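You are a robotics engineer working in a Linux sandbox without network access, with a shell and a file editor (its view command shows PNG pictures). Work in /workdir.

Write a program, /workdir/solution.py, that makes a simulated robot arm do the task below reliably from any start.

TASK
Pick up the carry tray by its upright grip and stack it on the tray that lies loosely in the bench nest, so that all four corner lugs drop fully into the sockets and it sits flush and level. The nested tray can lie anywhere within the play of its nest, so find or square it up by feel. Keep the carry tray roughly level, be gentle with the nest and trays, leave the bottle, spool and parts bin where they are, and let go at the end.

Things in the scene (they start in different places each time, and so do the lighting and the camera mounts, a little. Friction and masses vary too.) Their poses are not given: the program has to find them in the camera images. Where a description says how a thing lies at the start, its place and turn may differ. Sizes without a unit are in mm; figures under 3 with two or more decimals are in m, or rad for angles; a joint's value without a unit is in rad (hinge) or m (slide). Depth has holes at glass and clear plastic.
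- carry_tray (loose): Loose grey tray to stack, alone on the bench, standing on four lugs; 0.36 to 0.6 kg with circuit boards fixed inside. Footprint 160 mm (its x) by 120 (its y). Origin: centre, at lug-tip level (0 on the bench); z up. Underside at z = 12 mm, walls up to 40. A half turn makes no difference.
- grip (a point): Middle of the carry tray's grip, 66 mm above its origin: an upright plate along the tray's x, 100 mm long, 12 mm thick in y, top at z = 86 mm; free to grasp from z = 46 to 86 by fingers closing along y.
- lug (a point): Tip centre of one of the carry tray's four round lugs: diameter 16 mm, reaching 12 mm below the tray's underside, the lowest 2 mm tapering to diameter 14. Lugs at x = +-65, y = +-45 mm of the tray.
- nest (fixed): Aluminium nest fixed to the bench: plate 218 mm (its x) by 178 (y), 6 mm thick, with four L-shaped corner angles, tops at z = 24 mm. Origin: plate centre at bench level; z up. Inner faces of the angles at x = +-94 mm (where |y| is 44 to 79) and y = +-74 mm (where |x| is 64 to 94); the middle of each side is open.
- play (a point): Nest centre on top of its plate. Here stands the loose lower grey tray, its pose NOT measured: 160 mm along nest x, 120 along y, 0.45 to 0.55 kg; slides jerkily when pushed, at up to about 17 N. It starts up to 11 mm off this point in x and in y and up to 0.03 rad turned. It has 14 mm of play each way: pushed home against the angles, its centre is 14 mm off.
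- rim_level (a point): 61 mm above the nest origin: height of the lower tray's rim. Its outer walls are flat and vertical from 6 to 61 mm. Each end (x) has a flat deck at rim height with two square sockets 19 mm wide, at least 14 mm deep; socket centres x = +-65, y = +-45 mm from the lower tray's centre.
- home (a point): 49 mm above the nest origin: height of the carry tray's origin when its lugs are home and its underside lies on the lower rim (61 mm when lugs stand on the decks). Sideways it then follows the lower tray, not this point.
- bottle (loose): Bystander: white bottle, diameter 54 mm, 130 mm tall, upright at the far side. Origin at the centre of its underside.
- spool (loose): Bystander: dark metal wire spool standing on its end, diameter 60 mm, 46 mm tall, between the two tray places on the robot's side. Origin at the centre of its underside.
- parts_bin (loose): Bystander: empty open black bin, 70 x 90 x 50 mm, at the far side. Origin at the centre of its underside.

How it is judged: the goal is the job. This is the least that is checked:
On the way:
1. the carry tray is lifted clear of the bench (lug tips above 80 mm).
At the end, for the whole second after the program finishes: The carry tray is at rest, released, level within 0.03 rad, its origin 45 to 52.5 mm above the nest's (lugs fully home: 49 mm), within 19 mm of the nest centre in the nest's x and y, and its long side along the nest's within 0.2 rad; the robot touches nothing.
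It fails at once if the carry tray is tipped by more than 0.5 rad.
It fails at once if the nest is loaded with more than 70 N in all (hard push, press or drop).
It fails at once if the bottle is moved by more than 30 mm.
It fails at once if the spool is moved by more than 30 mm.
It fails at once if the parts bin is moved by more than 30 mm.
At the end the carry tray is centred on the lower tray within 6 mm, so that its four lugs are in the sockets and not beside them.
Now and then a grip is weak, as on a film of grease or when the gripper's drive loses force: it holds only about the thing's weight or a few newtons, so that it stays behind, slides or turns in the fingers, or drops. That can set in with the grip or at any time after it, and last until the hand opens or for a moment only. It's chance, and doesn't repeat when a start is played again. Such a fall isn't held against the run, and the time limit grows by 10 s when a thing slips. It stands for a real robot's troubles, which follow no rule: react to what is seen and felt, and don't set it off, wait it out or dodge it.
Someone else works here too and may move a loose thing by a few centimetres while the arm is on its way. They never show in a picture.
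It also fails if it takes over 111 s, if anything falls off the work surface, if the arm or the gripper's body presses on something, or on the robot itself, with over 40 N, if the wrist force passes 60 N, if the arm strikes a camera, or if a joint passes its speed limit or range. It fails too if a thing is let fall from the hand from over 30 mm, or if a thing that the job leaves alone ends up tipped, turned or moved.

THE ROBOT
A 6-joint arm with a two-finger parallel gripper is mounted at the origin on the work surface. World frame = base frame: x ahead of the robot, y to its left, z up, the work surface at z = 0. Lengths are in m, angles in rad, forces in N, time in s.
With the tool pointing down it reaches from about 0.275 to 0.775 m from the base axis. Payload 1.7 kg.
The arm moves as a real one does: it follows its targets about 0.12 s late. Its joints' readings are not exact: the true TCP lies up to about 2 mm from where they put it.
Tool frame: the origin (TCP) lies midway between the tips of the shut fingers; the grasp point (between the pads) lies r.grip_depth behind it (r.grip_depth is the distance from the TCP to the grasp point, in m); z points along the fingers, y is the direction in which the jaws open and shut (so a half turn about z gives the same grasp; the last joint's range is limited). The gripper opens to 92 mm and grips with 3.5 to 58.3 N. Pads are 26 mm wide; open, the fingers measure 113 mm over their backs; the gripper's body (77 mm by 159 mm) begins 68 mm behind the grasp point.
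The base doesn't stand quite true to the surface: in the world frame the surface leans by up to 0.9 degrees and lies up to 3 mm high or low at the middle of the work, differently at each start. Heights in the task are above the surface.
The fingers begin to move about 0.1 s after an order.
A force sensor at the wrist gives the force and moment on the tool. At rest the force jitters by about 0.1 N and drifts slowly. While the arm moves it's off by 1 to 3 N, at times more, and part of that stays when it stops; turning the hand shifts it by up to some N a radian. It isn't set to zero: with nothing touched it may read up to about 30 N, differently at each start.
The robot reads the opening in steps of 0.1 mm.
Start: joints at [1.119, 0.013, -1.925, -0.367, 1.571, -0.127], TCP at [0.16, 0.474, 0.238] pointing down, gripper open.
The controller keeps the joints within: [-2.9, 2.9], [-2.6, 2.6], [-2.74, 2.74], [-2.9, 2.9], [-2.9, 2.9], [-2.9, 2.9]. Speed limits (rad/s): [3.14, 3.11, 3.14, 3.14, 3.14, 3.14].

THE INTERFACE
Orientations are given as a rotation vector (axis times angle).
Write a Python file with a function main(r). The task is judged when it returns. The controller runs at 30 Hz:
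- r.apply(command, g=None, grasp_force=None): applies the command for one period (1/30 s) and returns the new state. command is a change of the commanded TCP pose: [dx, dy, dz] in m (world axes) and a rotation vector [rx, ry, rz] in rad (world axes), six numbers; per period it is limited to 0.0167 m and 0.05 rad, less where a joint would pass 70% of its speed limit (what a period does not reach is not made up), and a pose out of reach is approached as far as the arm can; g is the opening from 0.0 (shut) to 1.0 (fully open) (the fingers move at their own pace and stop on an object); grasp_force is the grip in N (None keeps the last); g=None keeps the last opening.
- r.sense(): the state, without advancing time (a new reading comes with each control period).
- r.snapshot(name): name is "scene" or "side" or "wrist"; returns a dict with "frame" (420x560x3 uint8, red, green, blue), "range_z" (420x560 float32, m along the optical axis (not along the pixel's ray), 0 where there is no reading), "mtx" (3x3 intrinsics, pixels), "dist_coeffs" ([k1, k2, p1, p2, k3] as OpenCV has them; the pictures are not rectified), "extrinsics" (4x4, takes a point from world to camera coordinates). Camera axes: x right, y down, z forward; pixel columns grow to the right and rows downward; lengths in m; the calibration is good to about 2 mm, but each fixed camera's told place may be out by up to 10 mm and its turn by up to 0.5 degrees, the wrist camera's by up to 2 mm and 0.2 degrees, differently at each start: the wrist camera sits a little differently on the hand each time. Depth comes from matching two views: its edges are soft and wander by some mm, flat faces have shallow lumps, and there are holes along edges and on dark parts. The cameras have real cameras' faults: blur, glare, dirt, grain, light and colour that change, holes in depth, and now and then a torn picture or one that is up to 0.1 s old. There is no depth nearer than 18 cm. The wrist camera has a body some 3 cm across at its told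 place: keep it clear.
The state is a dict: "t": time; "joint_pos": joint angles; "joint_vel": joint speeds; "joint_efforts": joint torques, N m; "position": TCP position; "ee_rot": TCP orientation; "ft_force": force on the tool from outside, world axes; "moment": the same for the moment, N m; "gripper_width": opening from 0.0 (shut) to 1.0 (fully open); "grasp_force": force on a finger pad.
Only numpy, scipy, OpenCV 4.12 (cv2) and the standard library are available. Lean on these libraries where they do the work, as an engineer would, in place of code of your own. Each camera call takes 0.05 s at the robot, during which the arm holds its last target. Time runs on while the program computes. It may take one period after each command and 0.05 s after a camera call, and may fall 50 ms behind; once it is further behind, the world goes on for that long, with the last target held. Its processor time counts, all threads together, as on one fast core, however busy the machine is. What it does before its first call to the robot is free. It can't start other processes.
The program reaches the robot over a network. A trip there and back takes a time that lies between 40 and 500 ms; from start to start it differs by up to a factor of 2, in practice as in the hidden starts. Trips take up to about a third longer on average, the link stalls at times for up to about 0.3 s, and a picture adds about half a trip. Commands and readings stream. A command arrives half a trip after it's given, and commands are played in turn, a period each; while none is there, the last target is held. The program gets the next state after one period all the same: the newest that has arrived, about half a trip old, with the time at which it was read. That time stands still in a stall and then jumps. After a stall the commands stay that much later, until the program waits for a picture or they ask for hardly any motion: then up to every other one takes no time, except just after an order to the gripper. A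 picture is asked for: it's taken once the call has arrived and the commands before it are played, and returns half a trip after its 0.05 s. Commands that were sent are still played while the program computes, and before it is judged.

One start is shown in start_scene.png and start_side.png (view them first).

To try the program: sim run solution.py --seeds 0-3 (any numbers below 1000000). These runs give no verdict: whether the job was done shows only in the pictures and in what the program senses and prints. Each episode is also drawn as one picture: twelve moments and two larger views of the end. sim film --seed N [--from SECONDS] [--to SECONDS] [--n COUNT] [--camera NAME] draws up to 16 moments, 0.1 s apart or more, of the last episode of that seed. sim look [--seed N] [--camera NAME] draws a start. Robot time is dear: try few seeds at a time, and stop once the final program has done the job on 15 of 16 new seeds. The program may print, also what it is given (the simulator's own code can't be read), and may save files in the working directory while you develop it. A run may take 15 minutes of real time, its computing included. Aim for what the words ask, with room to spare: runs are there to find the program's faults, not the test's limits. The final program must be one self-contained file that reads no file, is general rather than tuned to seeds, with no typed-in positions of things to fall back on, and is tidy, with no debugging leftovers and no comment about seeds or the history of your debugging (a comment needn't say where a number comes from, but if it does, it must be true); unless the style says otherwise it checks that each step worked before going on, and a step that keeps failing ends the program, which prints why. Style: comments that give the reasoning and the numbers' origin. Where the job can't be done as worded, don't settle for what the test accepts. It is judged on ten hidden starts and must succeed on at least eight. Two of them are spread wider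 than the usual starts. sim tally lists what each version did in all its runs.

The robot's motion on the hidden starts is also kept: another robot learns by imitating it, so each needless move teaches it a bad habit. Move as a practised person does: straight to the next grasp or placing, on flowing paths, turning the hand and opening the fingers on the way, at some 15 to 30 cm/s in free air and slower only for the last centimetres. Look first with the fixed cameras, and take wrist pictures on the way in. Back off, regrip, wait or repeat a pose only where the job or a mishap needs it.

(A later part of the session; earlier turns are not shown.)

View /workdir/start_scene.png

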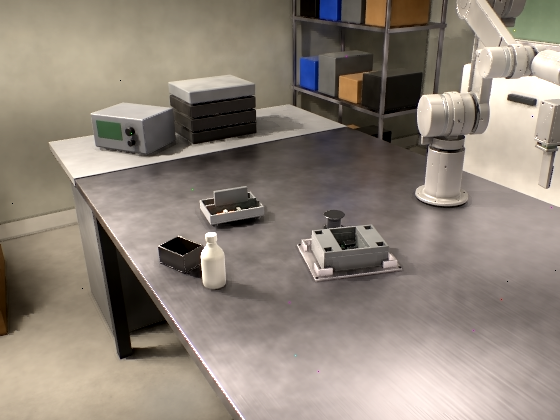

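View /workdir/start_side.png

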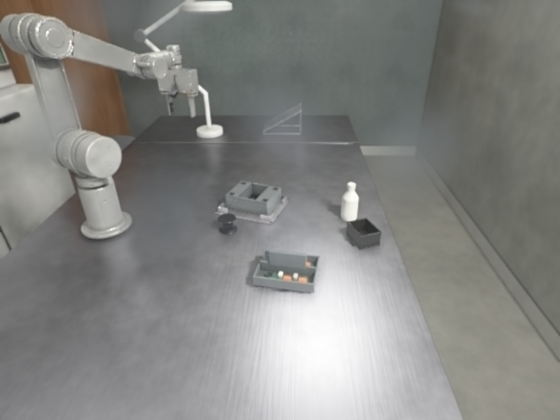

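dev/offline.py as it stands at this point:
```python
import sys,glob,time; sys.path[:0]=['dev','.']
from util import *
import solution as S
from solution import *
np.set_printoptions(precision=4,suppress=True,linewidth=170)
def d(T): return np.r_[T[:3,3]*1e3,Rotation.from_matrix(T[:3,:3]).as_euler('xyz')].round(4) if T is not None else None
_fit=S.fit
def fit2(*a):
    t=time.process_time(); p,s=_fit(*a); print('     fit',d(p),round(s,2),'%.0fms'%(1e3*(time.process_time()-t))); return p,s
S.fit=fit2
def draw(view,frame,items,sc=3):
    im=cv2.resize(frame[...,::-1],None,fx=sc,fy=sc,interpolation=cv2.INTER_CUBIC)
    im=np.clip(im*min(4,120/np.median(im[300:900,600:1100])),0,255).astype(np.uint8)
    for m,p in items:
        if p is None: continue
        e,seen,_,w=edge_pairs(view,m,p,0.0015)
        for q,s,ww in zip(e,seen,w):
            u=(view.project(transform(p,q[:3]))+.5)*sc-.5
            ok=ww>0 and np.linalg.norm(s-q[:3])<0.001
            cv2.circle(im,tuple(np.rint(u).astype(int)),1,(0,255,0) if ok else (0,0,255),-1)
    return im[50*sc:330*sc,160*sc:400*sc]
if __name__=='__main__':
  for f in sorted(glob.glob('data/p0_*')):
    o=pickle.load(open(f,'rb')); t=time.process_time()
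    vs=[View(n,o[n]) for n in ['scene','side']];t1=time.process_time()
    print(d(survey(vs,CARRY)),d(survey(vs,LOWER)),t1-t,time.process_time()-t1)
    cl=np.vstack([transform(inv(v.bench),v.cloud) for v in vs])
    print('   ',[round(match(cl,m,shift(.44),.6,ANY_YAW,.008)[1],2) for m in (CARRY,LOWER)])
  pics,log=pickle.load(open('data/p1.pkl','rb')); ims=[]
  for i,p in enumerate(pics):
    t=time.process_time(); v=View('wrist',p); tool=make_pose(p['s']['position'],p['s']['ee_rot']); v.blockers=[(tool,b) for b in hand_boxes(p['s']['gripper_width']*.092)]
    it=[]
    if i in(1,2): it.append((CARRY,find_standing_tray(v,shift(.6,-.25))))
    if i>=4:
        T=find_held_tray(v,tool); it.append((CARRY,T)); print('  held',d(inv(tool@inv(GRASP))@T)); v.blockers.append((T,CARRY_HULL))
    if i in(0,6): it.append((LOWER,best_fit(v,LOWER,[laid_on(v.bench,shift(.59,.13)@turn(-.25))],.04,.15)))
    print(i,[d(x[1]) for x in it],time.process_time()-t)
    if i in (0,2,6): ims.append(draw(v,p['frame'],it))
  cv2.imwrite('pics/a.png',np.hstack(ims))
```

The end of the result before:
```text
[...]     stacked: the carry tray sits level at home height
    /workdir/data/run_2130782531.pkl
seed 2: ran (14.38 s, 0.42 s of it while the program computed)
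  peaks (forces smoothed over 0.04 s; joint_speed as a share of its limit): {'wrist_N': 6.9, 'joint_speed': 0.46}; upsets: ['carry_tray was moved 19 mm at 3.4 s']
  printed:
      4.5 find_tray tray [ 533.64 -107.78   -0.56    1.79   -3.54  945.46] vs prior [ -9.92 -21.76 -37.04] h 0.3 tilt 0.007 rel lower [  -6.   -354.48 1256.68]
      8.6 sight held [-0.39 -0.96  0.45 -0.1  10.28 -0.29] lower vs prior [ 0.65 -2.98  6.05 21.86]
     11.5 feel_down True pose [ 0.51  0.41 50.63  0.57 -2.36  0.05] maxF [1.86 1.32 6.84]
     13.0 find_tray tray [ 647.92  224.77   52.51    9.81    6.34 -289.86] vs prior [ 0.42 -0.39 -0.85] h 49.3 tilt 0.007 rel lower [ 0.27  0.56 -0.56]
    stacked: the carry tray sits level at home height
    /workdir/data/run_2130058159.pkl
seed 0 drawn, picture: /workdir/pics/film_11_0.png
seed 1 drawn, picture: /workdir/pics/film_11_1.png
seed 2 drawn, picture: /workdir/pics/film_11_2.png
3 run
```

```bash
cd /workdir; cat > dev/showlog.py <<'E'
import sys,pickle,numpy as np
np.set_printoptions(precision=1,suppress=True,linewidth=190,floatmode='fixed')
pics,log,ev=pickle.load(open(sys.argv[1],'rb')); a,b,k=float(sys.argv[2]),float(sys.argv[3]),int(sys.argv[4])
for ph,c,kw,s,T in log[::k]:
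    if a<=s['t']<=b: print('%.2f'%s['t'],ph[:9].ljust(9),T[:3,3]*1e3,s['position']*1e3,s['ft_force'],'%.1f %.1f'%(s['gripper_width']*92,s['grasp_force']),kw)
E
python3 dev/showlog.py data/run_2137748213.pkl 5 8.5 2; echo; python3 dev/showlog.py data/run_2130782531.pkl 7.3 13 2
```

View /workdir/pics/film_11_0.png

```text
5.33 grasp     [ 572.2 -263.9  126.2] [ 572.3 -263.5  127.3] [ 2.0  4.5 -7.6] 92.0 0.0 {}
5.40 grasp     [ 572.3 -263.9  125.7] [ 572.2 -263.6  127.0] [ 1.9  4.8 -7.8] 92.0 0.0 {}
5.47 grasp     [ 573.0 -264.1  123.2] [ 572.1 -263.6  126.7] [ 2.0  4.5 -7.4] 92.0 0.0 {}
5.54 grasp     [ 574.7 -264.5  116.9] [ 572.1 -263.6  126.6] [ 2.2  4.4 -7.6] 92.0 0.0 {}
5.61 grasp     [ 576.8 -265.0  106.7] [ 572.3 -263.7  126.4] [ 2.0  4.8 -7.2] 92.0 0.0 {}
5.67 grasp     [ 578.4 -265.4   94.9] [ 572.8 -264.0  125.7] [ 2.4  4.7 -6.6] 92.0 0.0 {}
5.74 grasp     [ 579.1 -265.6   83.5] [ 574.3 -265.1  122.3] [ 2.4  4.4 -6.1] 92.0 0.0 {}
5.81 grasp     [ 579.2 -265.6   73.3] [ 576.0 -266.8  115.6] [ 2.5  4.6 -6.5] 92.0 0.0 {}
5.87 grasp     [ 579.1 -265.6   64.5] [ 577.6 -268.3  107.2] [ 2.4  3.4 -6.7] 92.0 0.0 {}
5.94 grasp     [ 579.1 -265.6   58.6] [ 578.7 -269.0   93.6] [ 3.2  4.5 -7.0] 92.0 0.0 {}
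6.00 grasp     [ 579.1 -265.6   56.1] [ 578.7 -268.9   82.9] [ 3.2  5.2 -7.1] 92.0 0.0 {}
6.07 grasp     [ 579.1 -265.6   55.7] [ 578.3 -268.6   72.0] [ 2.1  5.3 -7.4] 92.0 0.0 {'g': 0.0, 'grasp_force': 45.0}
6.14 grasp     [ 579.1 -265.6   55.7] [ 577.9 -268.4   62.4] [ 1.6  4.6 -7.7] 92.0 0.0 {}
6.20 grasp     [ 579.1 -265.6   55.7] [ 577.7 -267.9   57.7] [ 2.0  4.4 -7.9] 92.0 0.0 {}
6.27 grasp     [ 579.1 -265.6   55.7] [ 578.0 -267.2   55.6] [ 1.7  4.3 -8.1] 92.0 0.0 {}
6.34 grasp     [ 579.1 -265.6   55.7] [ 578.7 -266.7   55.9] [ 2.1  4.6 -7.6] 89.0 0.0 {}
6.41 grasp     [ 579.1 -265.6   55.7] [ 579.0 -266.3   56.0] [ 2.2  4.7 -7.4] 75.4 0.0 {}
6.47 grasp     [ 579.1 -265.6   55.7] [ 579.2 -266.0   56.0] [ 2.0  4.9 -7.2] 58.7 0.0 {}
6.53 grasp     [ 579.1 -265.6   55.7] [ 579.3 -265.8   56.0] [ 2.0  4.4 -7.2] 43.4 0.0 {}
6.60 grasp     [ 579.1 -265.6   55.7] [ 579.2 -265.6   55.9] [ 2.1  4.5 -7.4] 25.7 0.0 {}
6.67 grasp     [ 579.1 -265.6   55.7] [ 579.2 -265.6   55.8] [ 2.4  4.5 -8.3] 11.9 45.0 {}
6.74 carry     [ 579.1 -265.6   55.8] [ 579.1 -265.6   55.7] [ 2.6  4.3 -7.4] 11.9 45.0 {}
6.81 carry     [ 579.1 -265.6   57.4] [ 579.1 -265.6   55.7] [ 2.7  3.9 -7.4] 11.9 45.0 {}
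6.87 carry     [ 579.1 -265.6   62.7] [ 579.1 -265.6   55.7] [ 2.3  4.1 -7.3] 11.9 33.7 {}
6.94 carry     [ 579.1 -265.6   72.6] [ 579.1 -265.6   55.7] [ 1.3  4.6 -6.8] 12.0 17.1 {}
7.01 carry     [ 579.1 -265.6   85.1] [ 579.1 -265.6   56.0] [ 1.8  4.6 -9.1] 12.0 16.7 {}
7.07 carry     [ 579.1 -265.4   98.2] [ 578.7 -265.3   57.5] [ 2.7  4.3 -9.5] 12.0 16.6 {}
7.14 carry     [ 579.0 -264.0  111.3] [ 577.4 -264.3   63.1] [ 2.5  4.9 -9.0] 12.0 16.6 {}
7.21 carry     [ 578.6 -259.8  124.4] [ 576.8 -263.9   72.9] [ 1.2  4.9 -9.4] 12.0 16.6 {}
7.28 carry     [ 578.0 -251.7  137.5] [ 577.0 -263.9   86.0] [ 1.2  4.2 -9.9] 11.4 16.5 {}
7.33 carry     [ 577.1 -239.3  149.2] [ 577.7 -263.9   98.7] [ 2.6  3.9 -7.5] 3.4 0.0 {}
7.40 carry     [ 576.5 -231.8  153.7] [ 578.2 -262.2  112.9] [ 1.9  4.4 -6.2] 0.8 0.0 {}
7.47 carry     [ 576.5 -232.1  154.0] [ 578.1 -257.4  126.2] [ 1.3  4.9 -8.1] 0.4 0.0 {}
7.54 carry     [ 576.6 -233.9  155.8] [ 578.5 -248.0  141.8] [ 2.6  4.7 -7.5] 0.4 0.0 {}
7.60 carry     [ 576.8 -238.3  160.2] [ 578.6 -239.0  152.0] [ 2.3  6.0 -7.0] 0.4 0.0 {}
7.67 carry     [ 577.2 -244.8  166.7] [ 578.6 -233.3  158.4] [ 1.7  5.6 -6.5] 9.5 0.0 {}
7.73 carry     [ 577.6 -252.1  174.1] [ 577.6 -232.4  158.1] [ 1.9  4.9 -8.0] 23.1 0.0 {}
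7.80 carry     [ 578.0 -258.6  180.6] [ 576.4 -232.3  157.5] [ 2.3  5.8 -8.1] 40.3 0.0 {}
7.87 carry     [ 578.2 -262.9  185.0] [ 576.4 -236.0  160.9] [ 2.3  5.3 -7.6] 57.9 0.0 {}
7.94 carry     [ 578.3 -264.8  186.8] [ 577.3 -243.5  168.1] [ 1.7  5.1 -6.9] 77.9 0.0 {}
8.00 find_tray [ 578.3 -265.1  187.1] [ 578.1 -249.9  174.5] [ 1.4  4.2 -7.4] 87.8 0.0 {}
8.07 find_tray [ 578.3 -265.1  187.1] [ 579.0 -257.0  182.0] [ 2.2  5.1 -7.3] 91.2 0.0 {}
8.44 find_tray [ 578.3 -265.1  187.1] [ 578.3 -263.8  187.5] [ 1.7  4.6 -7.4] 92.0 0.0 {}

7.33 carry     [574.4 -70.1 153.2] [577.6  15.4 154.7] [-0.8 -5.4 -6.8] 11.9 45.0 {}
7.39 carry     [573.5 -88.3 152.7] [576.9  -2.8 154.4] [-0.6 -5.4 -7.3] 11.9 45.0 {}
7.46 carry     [ 572.6 -106.5  152.3] [576.2 -21.1 154.1] [ 0.7 -4.7 -5.8] 11.9 45.0 {}
7.53 carry     [ 571.6 -124.8  151.9] [575.4 -39.3 154.2] [-0.7 -5.1 -7.5] 11.9 45.0 {}
7.59 carry     [ 570.7 -143.0  151.4] [574.1 -57.4 154.5] [-0.7 -4.6 -7.3] 11.9 45.0 {}
7.66 carry     [ 569.9 -160.6  151.0] [572.7 -75.5 154.4] [-1.5 -5.5 -6.5] 11.9 45.0 {}
7.72 carry     [ 569.1 -176.2  150.6] [571.9 -93.6 154.2] [ 0.1 -4.8 -6.6] 11.9 45.0 {}
7.79 carry     [ 568.5 -188.5  150.3] [ 571.5 -111.9  154.0] [-1.3 -5.4 -5.7] 11.9 45.0 {}
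7.85 carry     [ 568.1 -196.5  150.1] [ 571.2 -127.9  154.0] [-1.4 -3.5 -7.2] 11.9 45.0 {}
7.92 carry     [ 567.9 -200.7  150.0] [ 570.7 -148.1  153.8] [-0.5 -5.6 -6.0] 11.9 45.0 {}
7.99 carry     [ 567.8 -202.1  150.0] [ 570.0 -164.6  153.4] [-0.9 -4.7 -5.7] 11.9 45.0 {}
8.06 sight     [ 567.8 -202.3  150.0] [ 569.3 -178.4  153.0] [-1.2 -3.7 -7.0] 11.9 45.0 {}
8.12 sight     [ 567.8 -202.3  150.0] [ 568.8 -188.9  152.5] [ 0.4 -5.5 -7.0] 11.9 45.0 {}
8.19 sight     [ 567.8 -202.3  150.0] [ 568.5 -195.7  151.9] [-0.3 -4.7 -7.6] 11.9 45.0 {}
8.26 sight     [ 567.8 -202.3  150.0] [ 568.2 -199.0  151.3] [-0.6 -5.2 -7.2] 11.9 45.0 {}
8.32 sight     [ 567.8 -202.3  150.0] [ 568.0 -200.2  150.8] [-0.4 -4.6 -7.1] 11.9 45.0 {}
8.84 approach  [ 567.8 -202.3  150.0] [ 567.9 -201.9  150.5] [-0.3 -4.4 -6.9] 11.9 45.0 {}
8.91 approach  [ 568.2 -202.2  149.9] [ 567.9 -202.0  150.5] [-0.5 -4.4 -7.1] 11.9 45.0 {}
8.97 approach  [ 570.5 -201.2  149.1] [ 567.9 -202.0  150.5] [-0.5 -4.3 -7.1] 11.9 45.0 {}
9.04 approach  [ 576.0 -199.0  147.2] [ 567.9 -202.0  150.5] [-0.4 -4.3 -7.0] 11.9 45.0 {}
9.11 approach  [ 584.2 -195.6  144.4] [ 567.9 -202.1  150.5] [-0.3 -4.6 -7.0] 11.9 45.0 {}
9.18 approach  [ 593.5 -191.9  141.3] [ 568.1 -202.2  150.4] [-0.4 -4.3 -6.9] 11.9 45.0 {}
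9.24 approach  [ 602.8 -188.1  138.0] [ 569.3 -202.7  150.1] [-0.8 -4.3 -6.6] 11.9 45.0 {}
9.31 approach  [ 611.1 -184.7  134.4] [ 573.0 -202.5  149.2] [-1.2 -4.9 -6.9] 11.9 45.0 {}
9.38 approach  [ 616.6 -182.5  130.5] [ 580.2 -200.1  147.1] [-1.5 -5.6 -6.9] 11.9 45.0 {}
9.44 approach  [ 618.8 -181.6  126.6] [ 589.1 -196.5  144.1] [-0.8 -4.3 -6.1] 11.9 45.0 {}
9.51 approach  [ 619.2 -181.4  123.2] [ 598.4 -192.6  140.4] [-0.5 -4.3 -7.3] 11.9 45.0 {}
9.57 approach  [ 619.1 -181.4  120.5] [ 607.0 -189.0  136.5] [ 0.6 -3.1 -5.8] 11.9 45.0 {}
9.64 approach  [ 619.1 -181.4  119.1] [ 613.3 -186.0  132.1] [ 0.4 -4.6 -7.1] 11.9 45.0 {}
9.71 approach  [ 619.1 -181.4  118.7] [ 616.7 -183.8  127.4] [ 0.6 -3.8 -6.8] 11.9 45.0 {}
9.78 feel_down [ 619.1 -181.4  118.0] [ 618.2 -182.8  123.8] [-0.7 -4.3 -7.4] 11.9 45.0 {}
9.84 feel_down [ 619.1 -181.4  116.5] [ 619.2 -182.6  122.3] [-0.0 -4.6 -6.8] 11.9 45.0 {}
9.91 feel_down [ 619.1 -181.4  115.3] [ 619.5 -182.5  121.2] [-0.4 -4.5 -7.2] 11.9 45.0 {}
9.97 feel_down [ 619.0 -181.4  114.3] [ 619.3 -182.2  120.4] [-0.5 -4.3 -7.5] 11.9 45.0 {}
10.03 feel_down [ 619.0 -181.4  113.6] [ 619.3 -182.0  119.9] [-0.3 -4.5 -7.0] 11.9 45.0 {}
10.11 feel_down [ 619.0 -181.4  113.1] [ 619.5 -181.8  118.9] [-0.3 -4.4 -6.3] 11.9 45.0 {}
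10.18 feel_down [ 619.0 -181.4  112.7] [ 619.5 -181.6  117.4] [-0.0 -4.2 -6.6] 11.9 45.0 {}
10.24 feel_down [ 619.0 -181.4  112.4] [ 619.2 -181.4  115.7] [-0.2 -4.4 -6.8] 11.9 45.0 {}
10.31 feel_down [ 619.0 -181.4  112.1] [ 619.0 -181.3  114.4] [ 0.1 -4.7 -7.2] 11.9 45.0 {}
10.38 feel_down [ 619.0 -181.4  112.0] [ 619.1 -181.3  113.7] [-0.0 -4.6 -7.0] 11.9 45.0 {}
10.44 feel_down [ 619.0 -181.4  111.8] [ 619.1 -181.3  113.4] [-0.1 -4.5 -6.6] 11.9 45.0 {}
10.50 feel_down [ 619.0 -181.4  111.7] [ 619.2 -181.3  113.1] [-0.1 -4.4 -6.8] 11.9 45.0 {}
10.57 feel_down [ 619.0 -181.4  111.5] [ 619.2 -181.3  112.9] [-0.2 -4.4 -7.0] 11.9 45.0 {}
10.63 feel_down [ 619.0 -181.4  111.3] [ 619.2 -181.2  112.7] [-0.0 -4.4 -7.1] 11.9 45.0 {}
10.71 feel_down [ 619.0 -181.4  111.1] [ 619.2 -181.2  112.5] [ 0.0 -4.5 -6.9] 11.9 45.0 {}
10.78 feel_down [ 619.0 -181.4  110.9] [ 619.2 -181.2  112.4] [-0.1 -4.6 -7.0] 11.9 45.0 {}
10.84 feel_down [ 619.0 -181.4  110.7] [ 619.2 -181.2  112.2] [-0.1 -4.6 -6.9] 11.9 45.0 {}
10.91 feel_down [ 619.0 -181.4  110.6] [ 619.2 -181.2  112.0] [ 0.2 -4.6 -6.8] 11.9 45.0 {}
10.97 feel_down [ 619.0 -181.4  110.4] [ 619.2 -181.2  111.8] [ 0.1 -4.7 -6.6] 11.9 45.0 {}
11.04 feel_down [ 619.0 -181.4  110.2] [ 619.1 -181.2  111.6] [-0.1 -4.9 -6.9] 11.9 45.0 {}
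11.10 feel_down [ 619.0 -181.4  110.0] [ 619.1 -181.2  111.4] [ 0.0 -4.8 -6.8] 11.9 45.0 {}
11.18 feel_down [ 619.0 -181.4  109.7] [ 619.1 -181.2  111.2] [ 0.1 -4.9 -6.9] 11.9 45.0 {}
11.24 feel_down [ 619.0 -181.4  109.0] [ 619.1 -181.2  111.0] [-0.0 -4.7 -7.1] 11.9 45.0 {}
11.31 feel_down [ 619.0 -181.4  108.0] [ 619.1 -181.2  110.8] [-0.0 -4.9 -6.9] 11.9 45.0 {}
11.38 feel_down [ 618.9 -181.4  106.5] [ 619.1 -181.2  110.6] [ 0.4 -4.9 -6.8] 11.9 45.0 {}
11.43 feel_down [ 618.9 -181.4  104.8] [ 619.1 -181.2  110.4] [-0.2 -5.0 -7.0] 11.9 45.0 {}
11.51 feel_down [ 618.9 -181.4  103.5] [ 619.2 -181.2  109.9] [ 0.2 -5.1 -7.0] 11.9 45.0 {}
11.57 feel_down [ 618.9 -181.4  102.5] [ 619.2 -181.2  109.2] [-0.1 -4.8 -7.1] 11.9 45.0 {}
11.64 feel_down [ 618.9 -181.4  101.7] [ 619.1 -181.2  107.7] [-0.1 -5.1 -6.8] 11.9 45.0 {}
11.71 feel_down [ 618.9 -181.4  101.1] [ 619.1 -181.2  106.1] [-0.0 -5.5 -7.0] 11.9 45.0 {}
11.78 feel_down [ 618.9 -181.4  100.7] [ 619.0 -181.2  104.4] [ 0.0 -5.0 -7.1] 11.9 45.0 {}
11.84 feel_down [ 618.9 -181.4  100.4] [ 619.0 -181.2  103.3] [-0.7 -4.5 -2.0] 11.9 45.0 {}
11.91 feel_down [ 618.9 -181.4  100.2] [ 619.4 -181.3  103.1] [-1.9 -3.9 -0.1] 11.9 45.0 {}
11.97 let_go    [ 618.9 -181.4  100.1] [ 619.6 -181.4  103.1] [-2.0 -4.3  0.8] 11.9 45.0 {}
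12.03 let_go    [ 618.9 -181.4  100.1] [ 619.8 -181.5  103.0] [-1.2 -3.4  1.9] 11.9 45.0 {}
12.11 let_go    [ 618.9 -181.4  100.1] [ 620.0 -181.5  102.8] [-0.2 -2.9  2.7] 11.9 45.0 {}
12.18 let_go    [ 618.9 -181.4  100.1] [ 620.2 -181.4  102.6] [ 0.4 -3.7  3.4] 11.9 45.0 {}
12.24 let_go    [ 618.9 -181.4  100.1] [ 620.2 -181.3  102.3] [-0.1 -4.1 -1.6] 12.8 0.0 {}
12.31 let_go    [ 618.9 -181.4  100.1] [ 619.6 -181.1  101.3] [-0.0 -4.4 -1.7] 24.5 0.0 {}
12.38 let_go    [ 618.9 -181.4  100.2] [ 619.2 -180.9  100.5] [-0.3 -4.6 -2.2] 40.8 0.0 {}
12.44 let_go    [ 618.9 -181.4  101.7] [ 619.1 -180.9  100.3] [-0.1 -4.6 -1.7] 58.2 0.0 {}
12.51 let_go    [ 618.9 -181.4  107.0] [ 619.1 -180.9  100.3] [-0.2 -4.4 -1.8] 76.0 0.0 {}
12.57 let_go    [ 619.0 -181.4  116.6] [ 619.1 -180.9  100.3] [-0.2 -4.4 -1.6] 87.9 0.0 {}
12.64 let_go    [ 619.0 -181.4  128.9] [ 619.1 -180.9  100.3] [-0.4 -4.5 -1.8] 91.0 0.0 {}
12.71 let_go    [ 619.1 -181.5  141.8] [ 618.6 -180.7   99.8] [-0.1 -4.9 -0.9] 91.8 0.0 {}
12.78 let_go    [ 619.2 -181.5  154.5] [ 616.6 -179.9   99.7] [-0.5 -4.6 -2.8] 91.9 0.0 {}
12.83 let_go    [ 619.2 -181.5  165.8] [ 615.6 -179.5  104.3] [-0.0 -4.3 -3.1] 92.0 0.0 {}
12.91 let_go    [ 619.3 -181.5  173.4] [ 616.3 -179.8  117.3] [ 0.7 -4.4 -2.1] 92.0 0.0 {}
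12.97 let_go    [ 619.3 -181.5  176.5] [ 617.3 -180.2  129.7] [ 0.0 -4.1 -1.1] 92.0 0.0 {}
```

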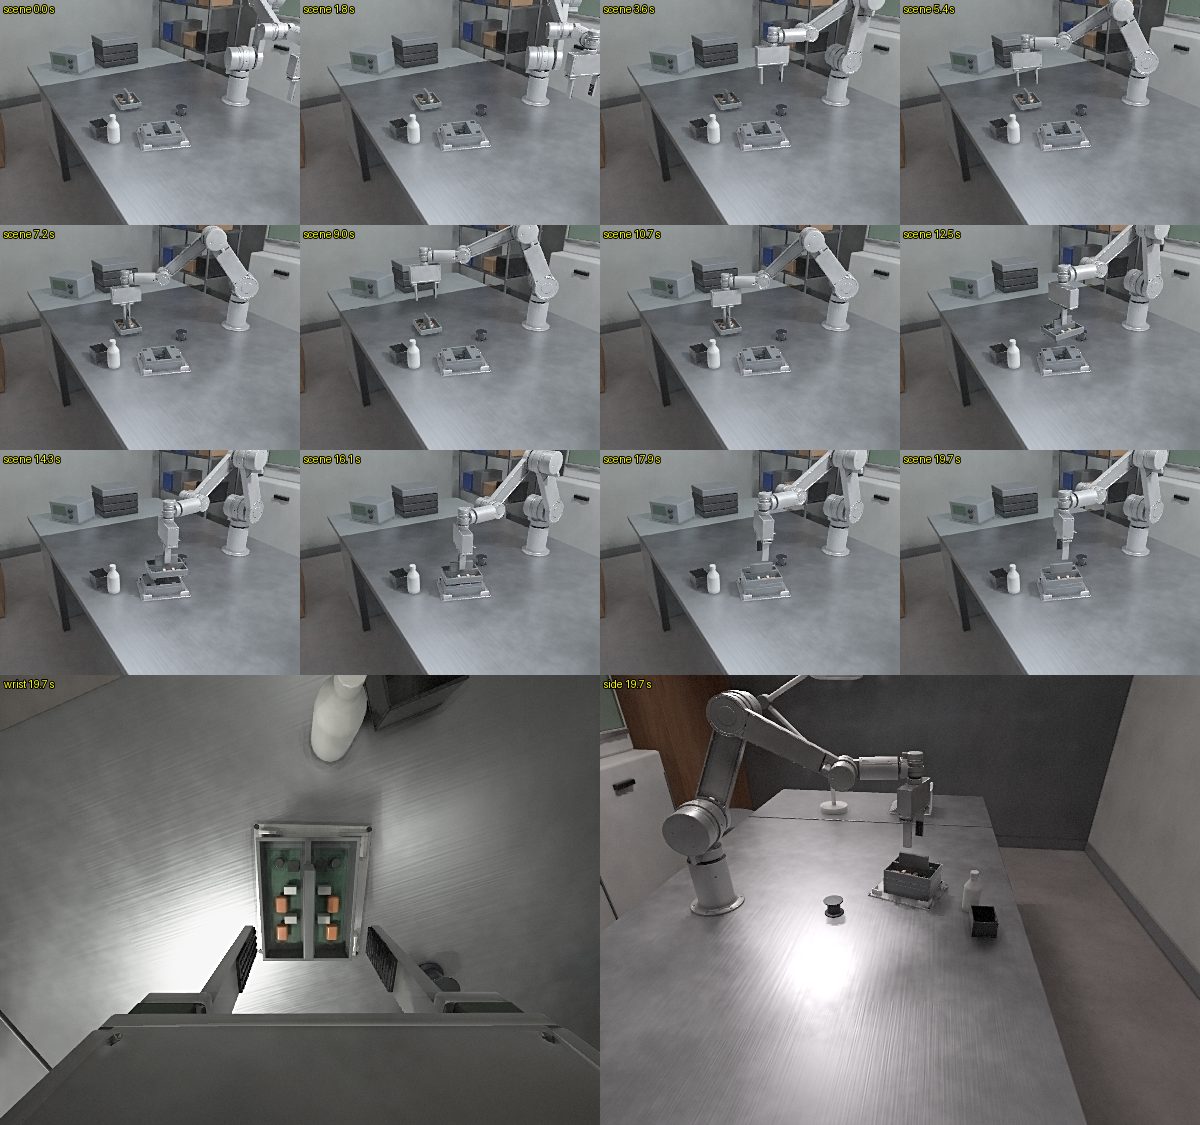

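```bash
cd /workdir; cat > dev/replay.py <<'E'
import sys; sys.path[:0]=['dev','.']
from offline import *
S.fit=_fit
def load(f):
    pics,log,ev=pickle.load(open(f,'rb'))
    X=pics[0][3]['extrinsics']@make_pose(pics[0][2]['position'],pics[0][2]['ee_rot'])
    return pics,log,ev,X
def mk(p,X):
    v=View('wrist',p[3]); tool=v.camera@X; v.blockers=[(tool,b) for b in hand_boxes(p[2]['gripper_width']*.092)]; return v,tool
if __name__=='__main__':
  ims=[]
  for f in sys.argv[1:]:
    pics,log,ev,X=load(f); print(f)
    for p in pics:
        if p[0]!='wrist' or not p[1]: continue
        e=[e for e in ev if e[0]==p[1] and e[1]<=p[2]['t']<=e[2]+.01]
        if not e: continue
        e=e[0]; v,tool=mk(p,X)
        if p[1]=='find_tray':
            T=find_standing_tray(v,e[3]); print('  stand',d(inv(laid_on(v.bench,T))@T)[2:5], 'facing',round(T[:3,0]@tool[:3,0]))
        else:
            T=find_held_tray(v,tool); print('  held',d(GRASP@inv(tool)@T)); im0=[(CARRY,T)]
            b=list(v.blockers); v.blockers.append((T,CARRY_HULL)); L,q=fit(v,LOWER,laid_on(v.bench,e[4]@shift(.005,.005)),.04,.15); print('  lower',d(L),q)
            ed,seen,_,w=edge_pairs(v,LOWER,L,.002); r=((seen-ed[:,:3])[:,:2]*ed[:,3:5]).sum(1)*1e3
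            key=[(int(a[3]),int(a[4]),round((a[0] if a[3] else a[1])*1e3,1),int(np.sign(a[1])) if a[3] and abs(a[0])>.05 and a[5] else 0) for a in ed]
            print('   ',{k:round(float(np.mean([x for x,kk,ww in zip(r,key,w) if kk==k and ww>0] or [9])),2) for k in sorted(set(key))})
            im=draw(v,p[3]['frame'],[(LOWER,L)],5); ims.append(im[50:750,200:1000])
  while len(ims)%2: ims.append(ims[0]*0)
  cv2.imwrite('pics/a.png',np.vstack([np.hstack(ims[i:i+2]) for i in range(0,len(ims),2)]))
E
python3 dev/replay.py data/run_* | sed 's/np.float64//g'
```

View /workdir/pics/a.png

```text
Traceback (most recent call last):
  File "/workdir/dev/replay.py", line 3, in <module>
    S.fit=_fit
          ^^^^
NameError: name '_fit' is not defined. Did you mean: 'fit'?
```

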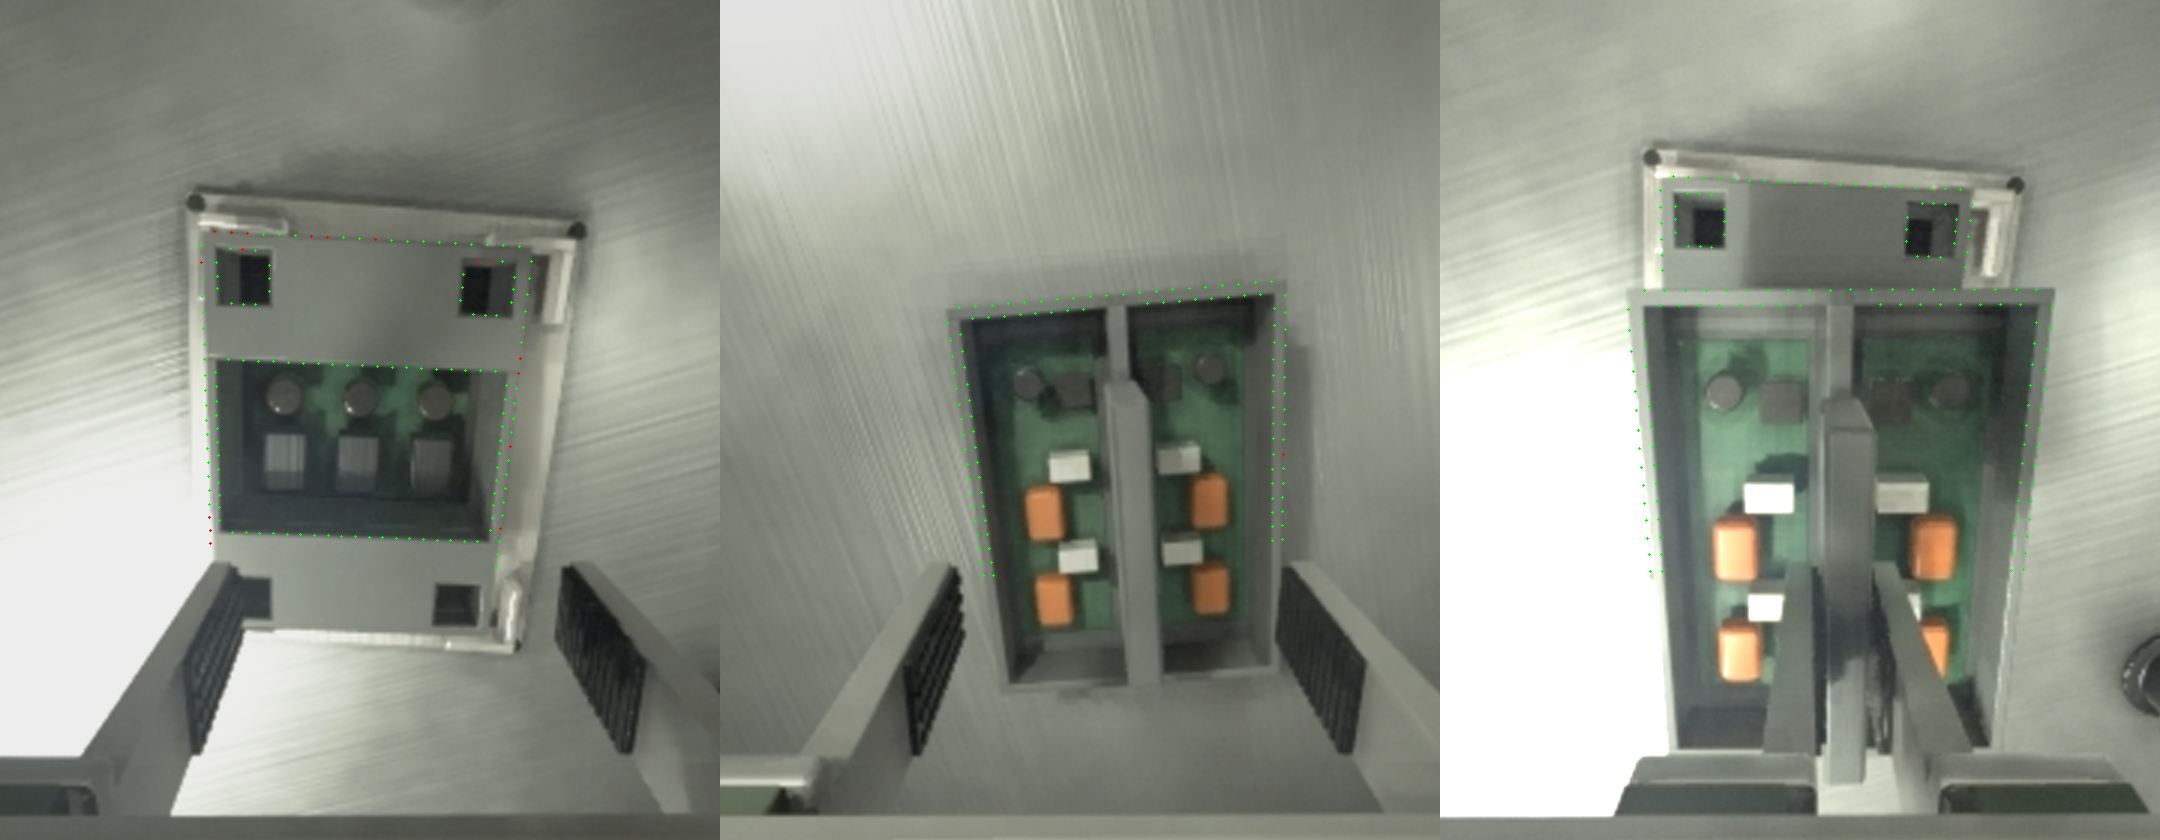

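```bash
cd /workdir; sed -i 's/^S.fit=_fit/S.fit=fit/' dev/replay.py; python3 dev/replay.py data/run_* | sed 's/np.float64//g'
```

View /workdir/pics/a.png

```text
data/run_2130058159.pkl
  stand [ 0.3508 -0.0008  0.0071] facing 1
  held [-0.3947 -0.9569  0.4551 -0.0001  0.0103 -0.0003]
  lower [647.6194 224.7907   3.0298   0.0099   0.0004  -0.2894] 1.0
    {(-1, 0, (35.0), 0): -0.0, (-1, 0, (74.5), -1): -0.23, (-1, 0, (74.5), 1): -0.25, (0, -1, (-60.0), 0): -0.01, (0, -1, (-35.5), 0): -0.25, (0, -1, (54.5), 0): -0.47, (0, -1, (56.0), 0): 0.16, (0, 1, (-56.0), 0): 0.22, (0, 1, (-54.5), 0): 0.06, (0, 1, (35.5), 0): -0.33, (0, 1, (60.0), 0): -0.59, (1, 0, (55.5), -1): -0.42, (1, 0, (55.5), 1): -0.72, (1, 0, (80.0), 0): 0.15}
  stand [49.3084  0.0003  0.0066] facing 1
data/run_2130782531.pkl
  stand [0.344  0.0004 0.0055] facing 1
  held [0.0084 0.7397 0.4251 0.0009 0.0075 0.0008]
  lower [ 617.6883 -180.6134    0.0688    0.004     0.0129    0.294 ] 0.7419354838709677
    {(-1, 0, (35.0), 0): 0.21, (-1, 0, (74.5), -1): 9.0, (-1, 0, (74.5), 1): -0.76, (0, -1, (-60.0), 0): 0.29, (0, -1, (-35.5), 0): -0.18, (0, -1, (54.5), 0): -0.78, (0, -1, (56.0), 0): 0.45, (0, 1, (-56.0), 0): -0.61, (0, 1, (-54.5), 0): -0.4, (0, 1, (35.5), 0): 0.3, (0, 1, (60.0), 0): 0.26, (1, 0, (55.5), -1): 1.71, (1, 0, (55.5), 1): 0.3, (1, 0, (80.0), 0): 0.43}
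  stand [49.5353 -0.0007  0.0092] facing 1
data/run_2137748213.pkl
  stand [ 0.3703  0.0011 -0.0074] facing -1
  stand [ 0.2841 -0.0009  0.0029] facing 1
  held [-0.2735 -1.1767 -0.1319 -0.0007  0.012   0.001 ]
  lower [607.8067 145.8317   5.5737   0.0114   0.0035  -0.3124] 0.7096774193548387
    {(-1, 0, (35.0), 0): 0.68, (-1, 0, (74.5), -1): -0.42, (-1, 0, (74.5), 1): -0.12, (0, -1, (-60.0), 0): -0.05, (0, -1, (-35.5), 0): -0.06, (0, -1, (54.5), 0): -0.43, (0, -1, (56.0), 0): -0.06, (0, 1, (-56.0), 0): 0.0, (0, 1, (-54.5), 0): -0.62, (0, 1, (35.5), 0): -0.07, (0, 1, (60.0), 0): -0.18, (1, 0, (55.5), -1): 0.17, (1, 0, (55.5), 1): 0.14, (1, 0, (80.0), 0): 0.22}
  stand [49.3299 -0.0001  0.0077] facing 1
```

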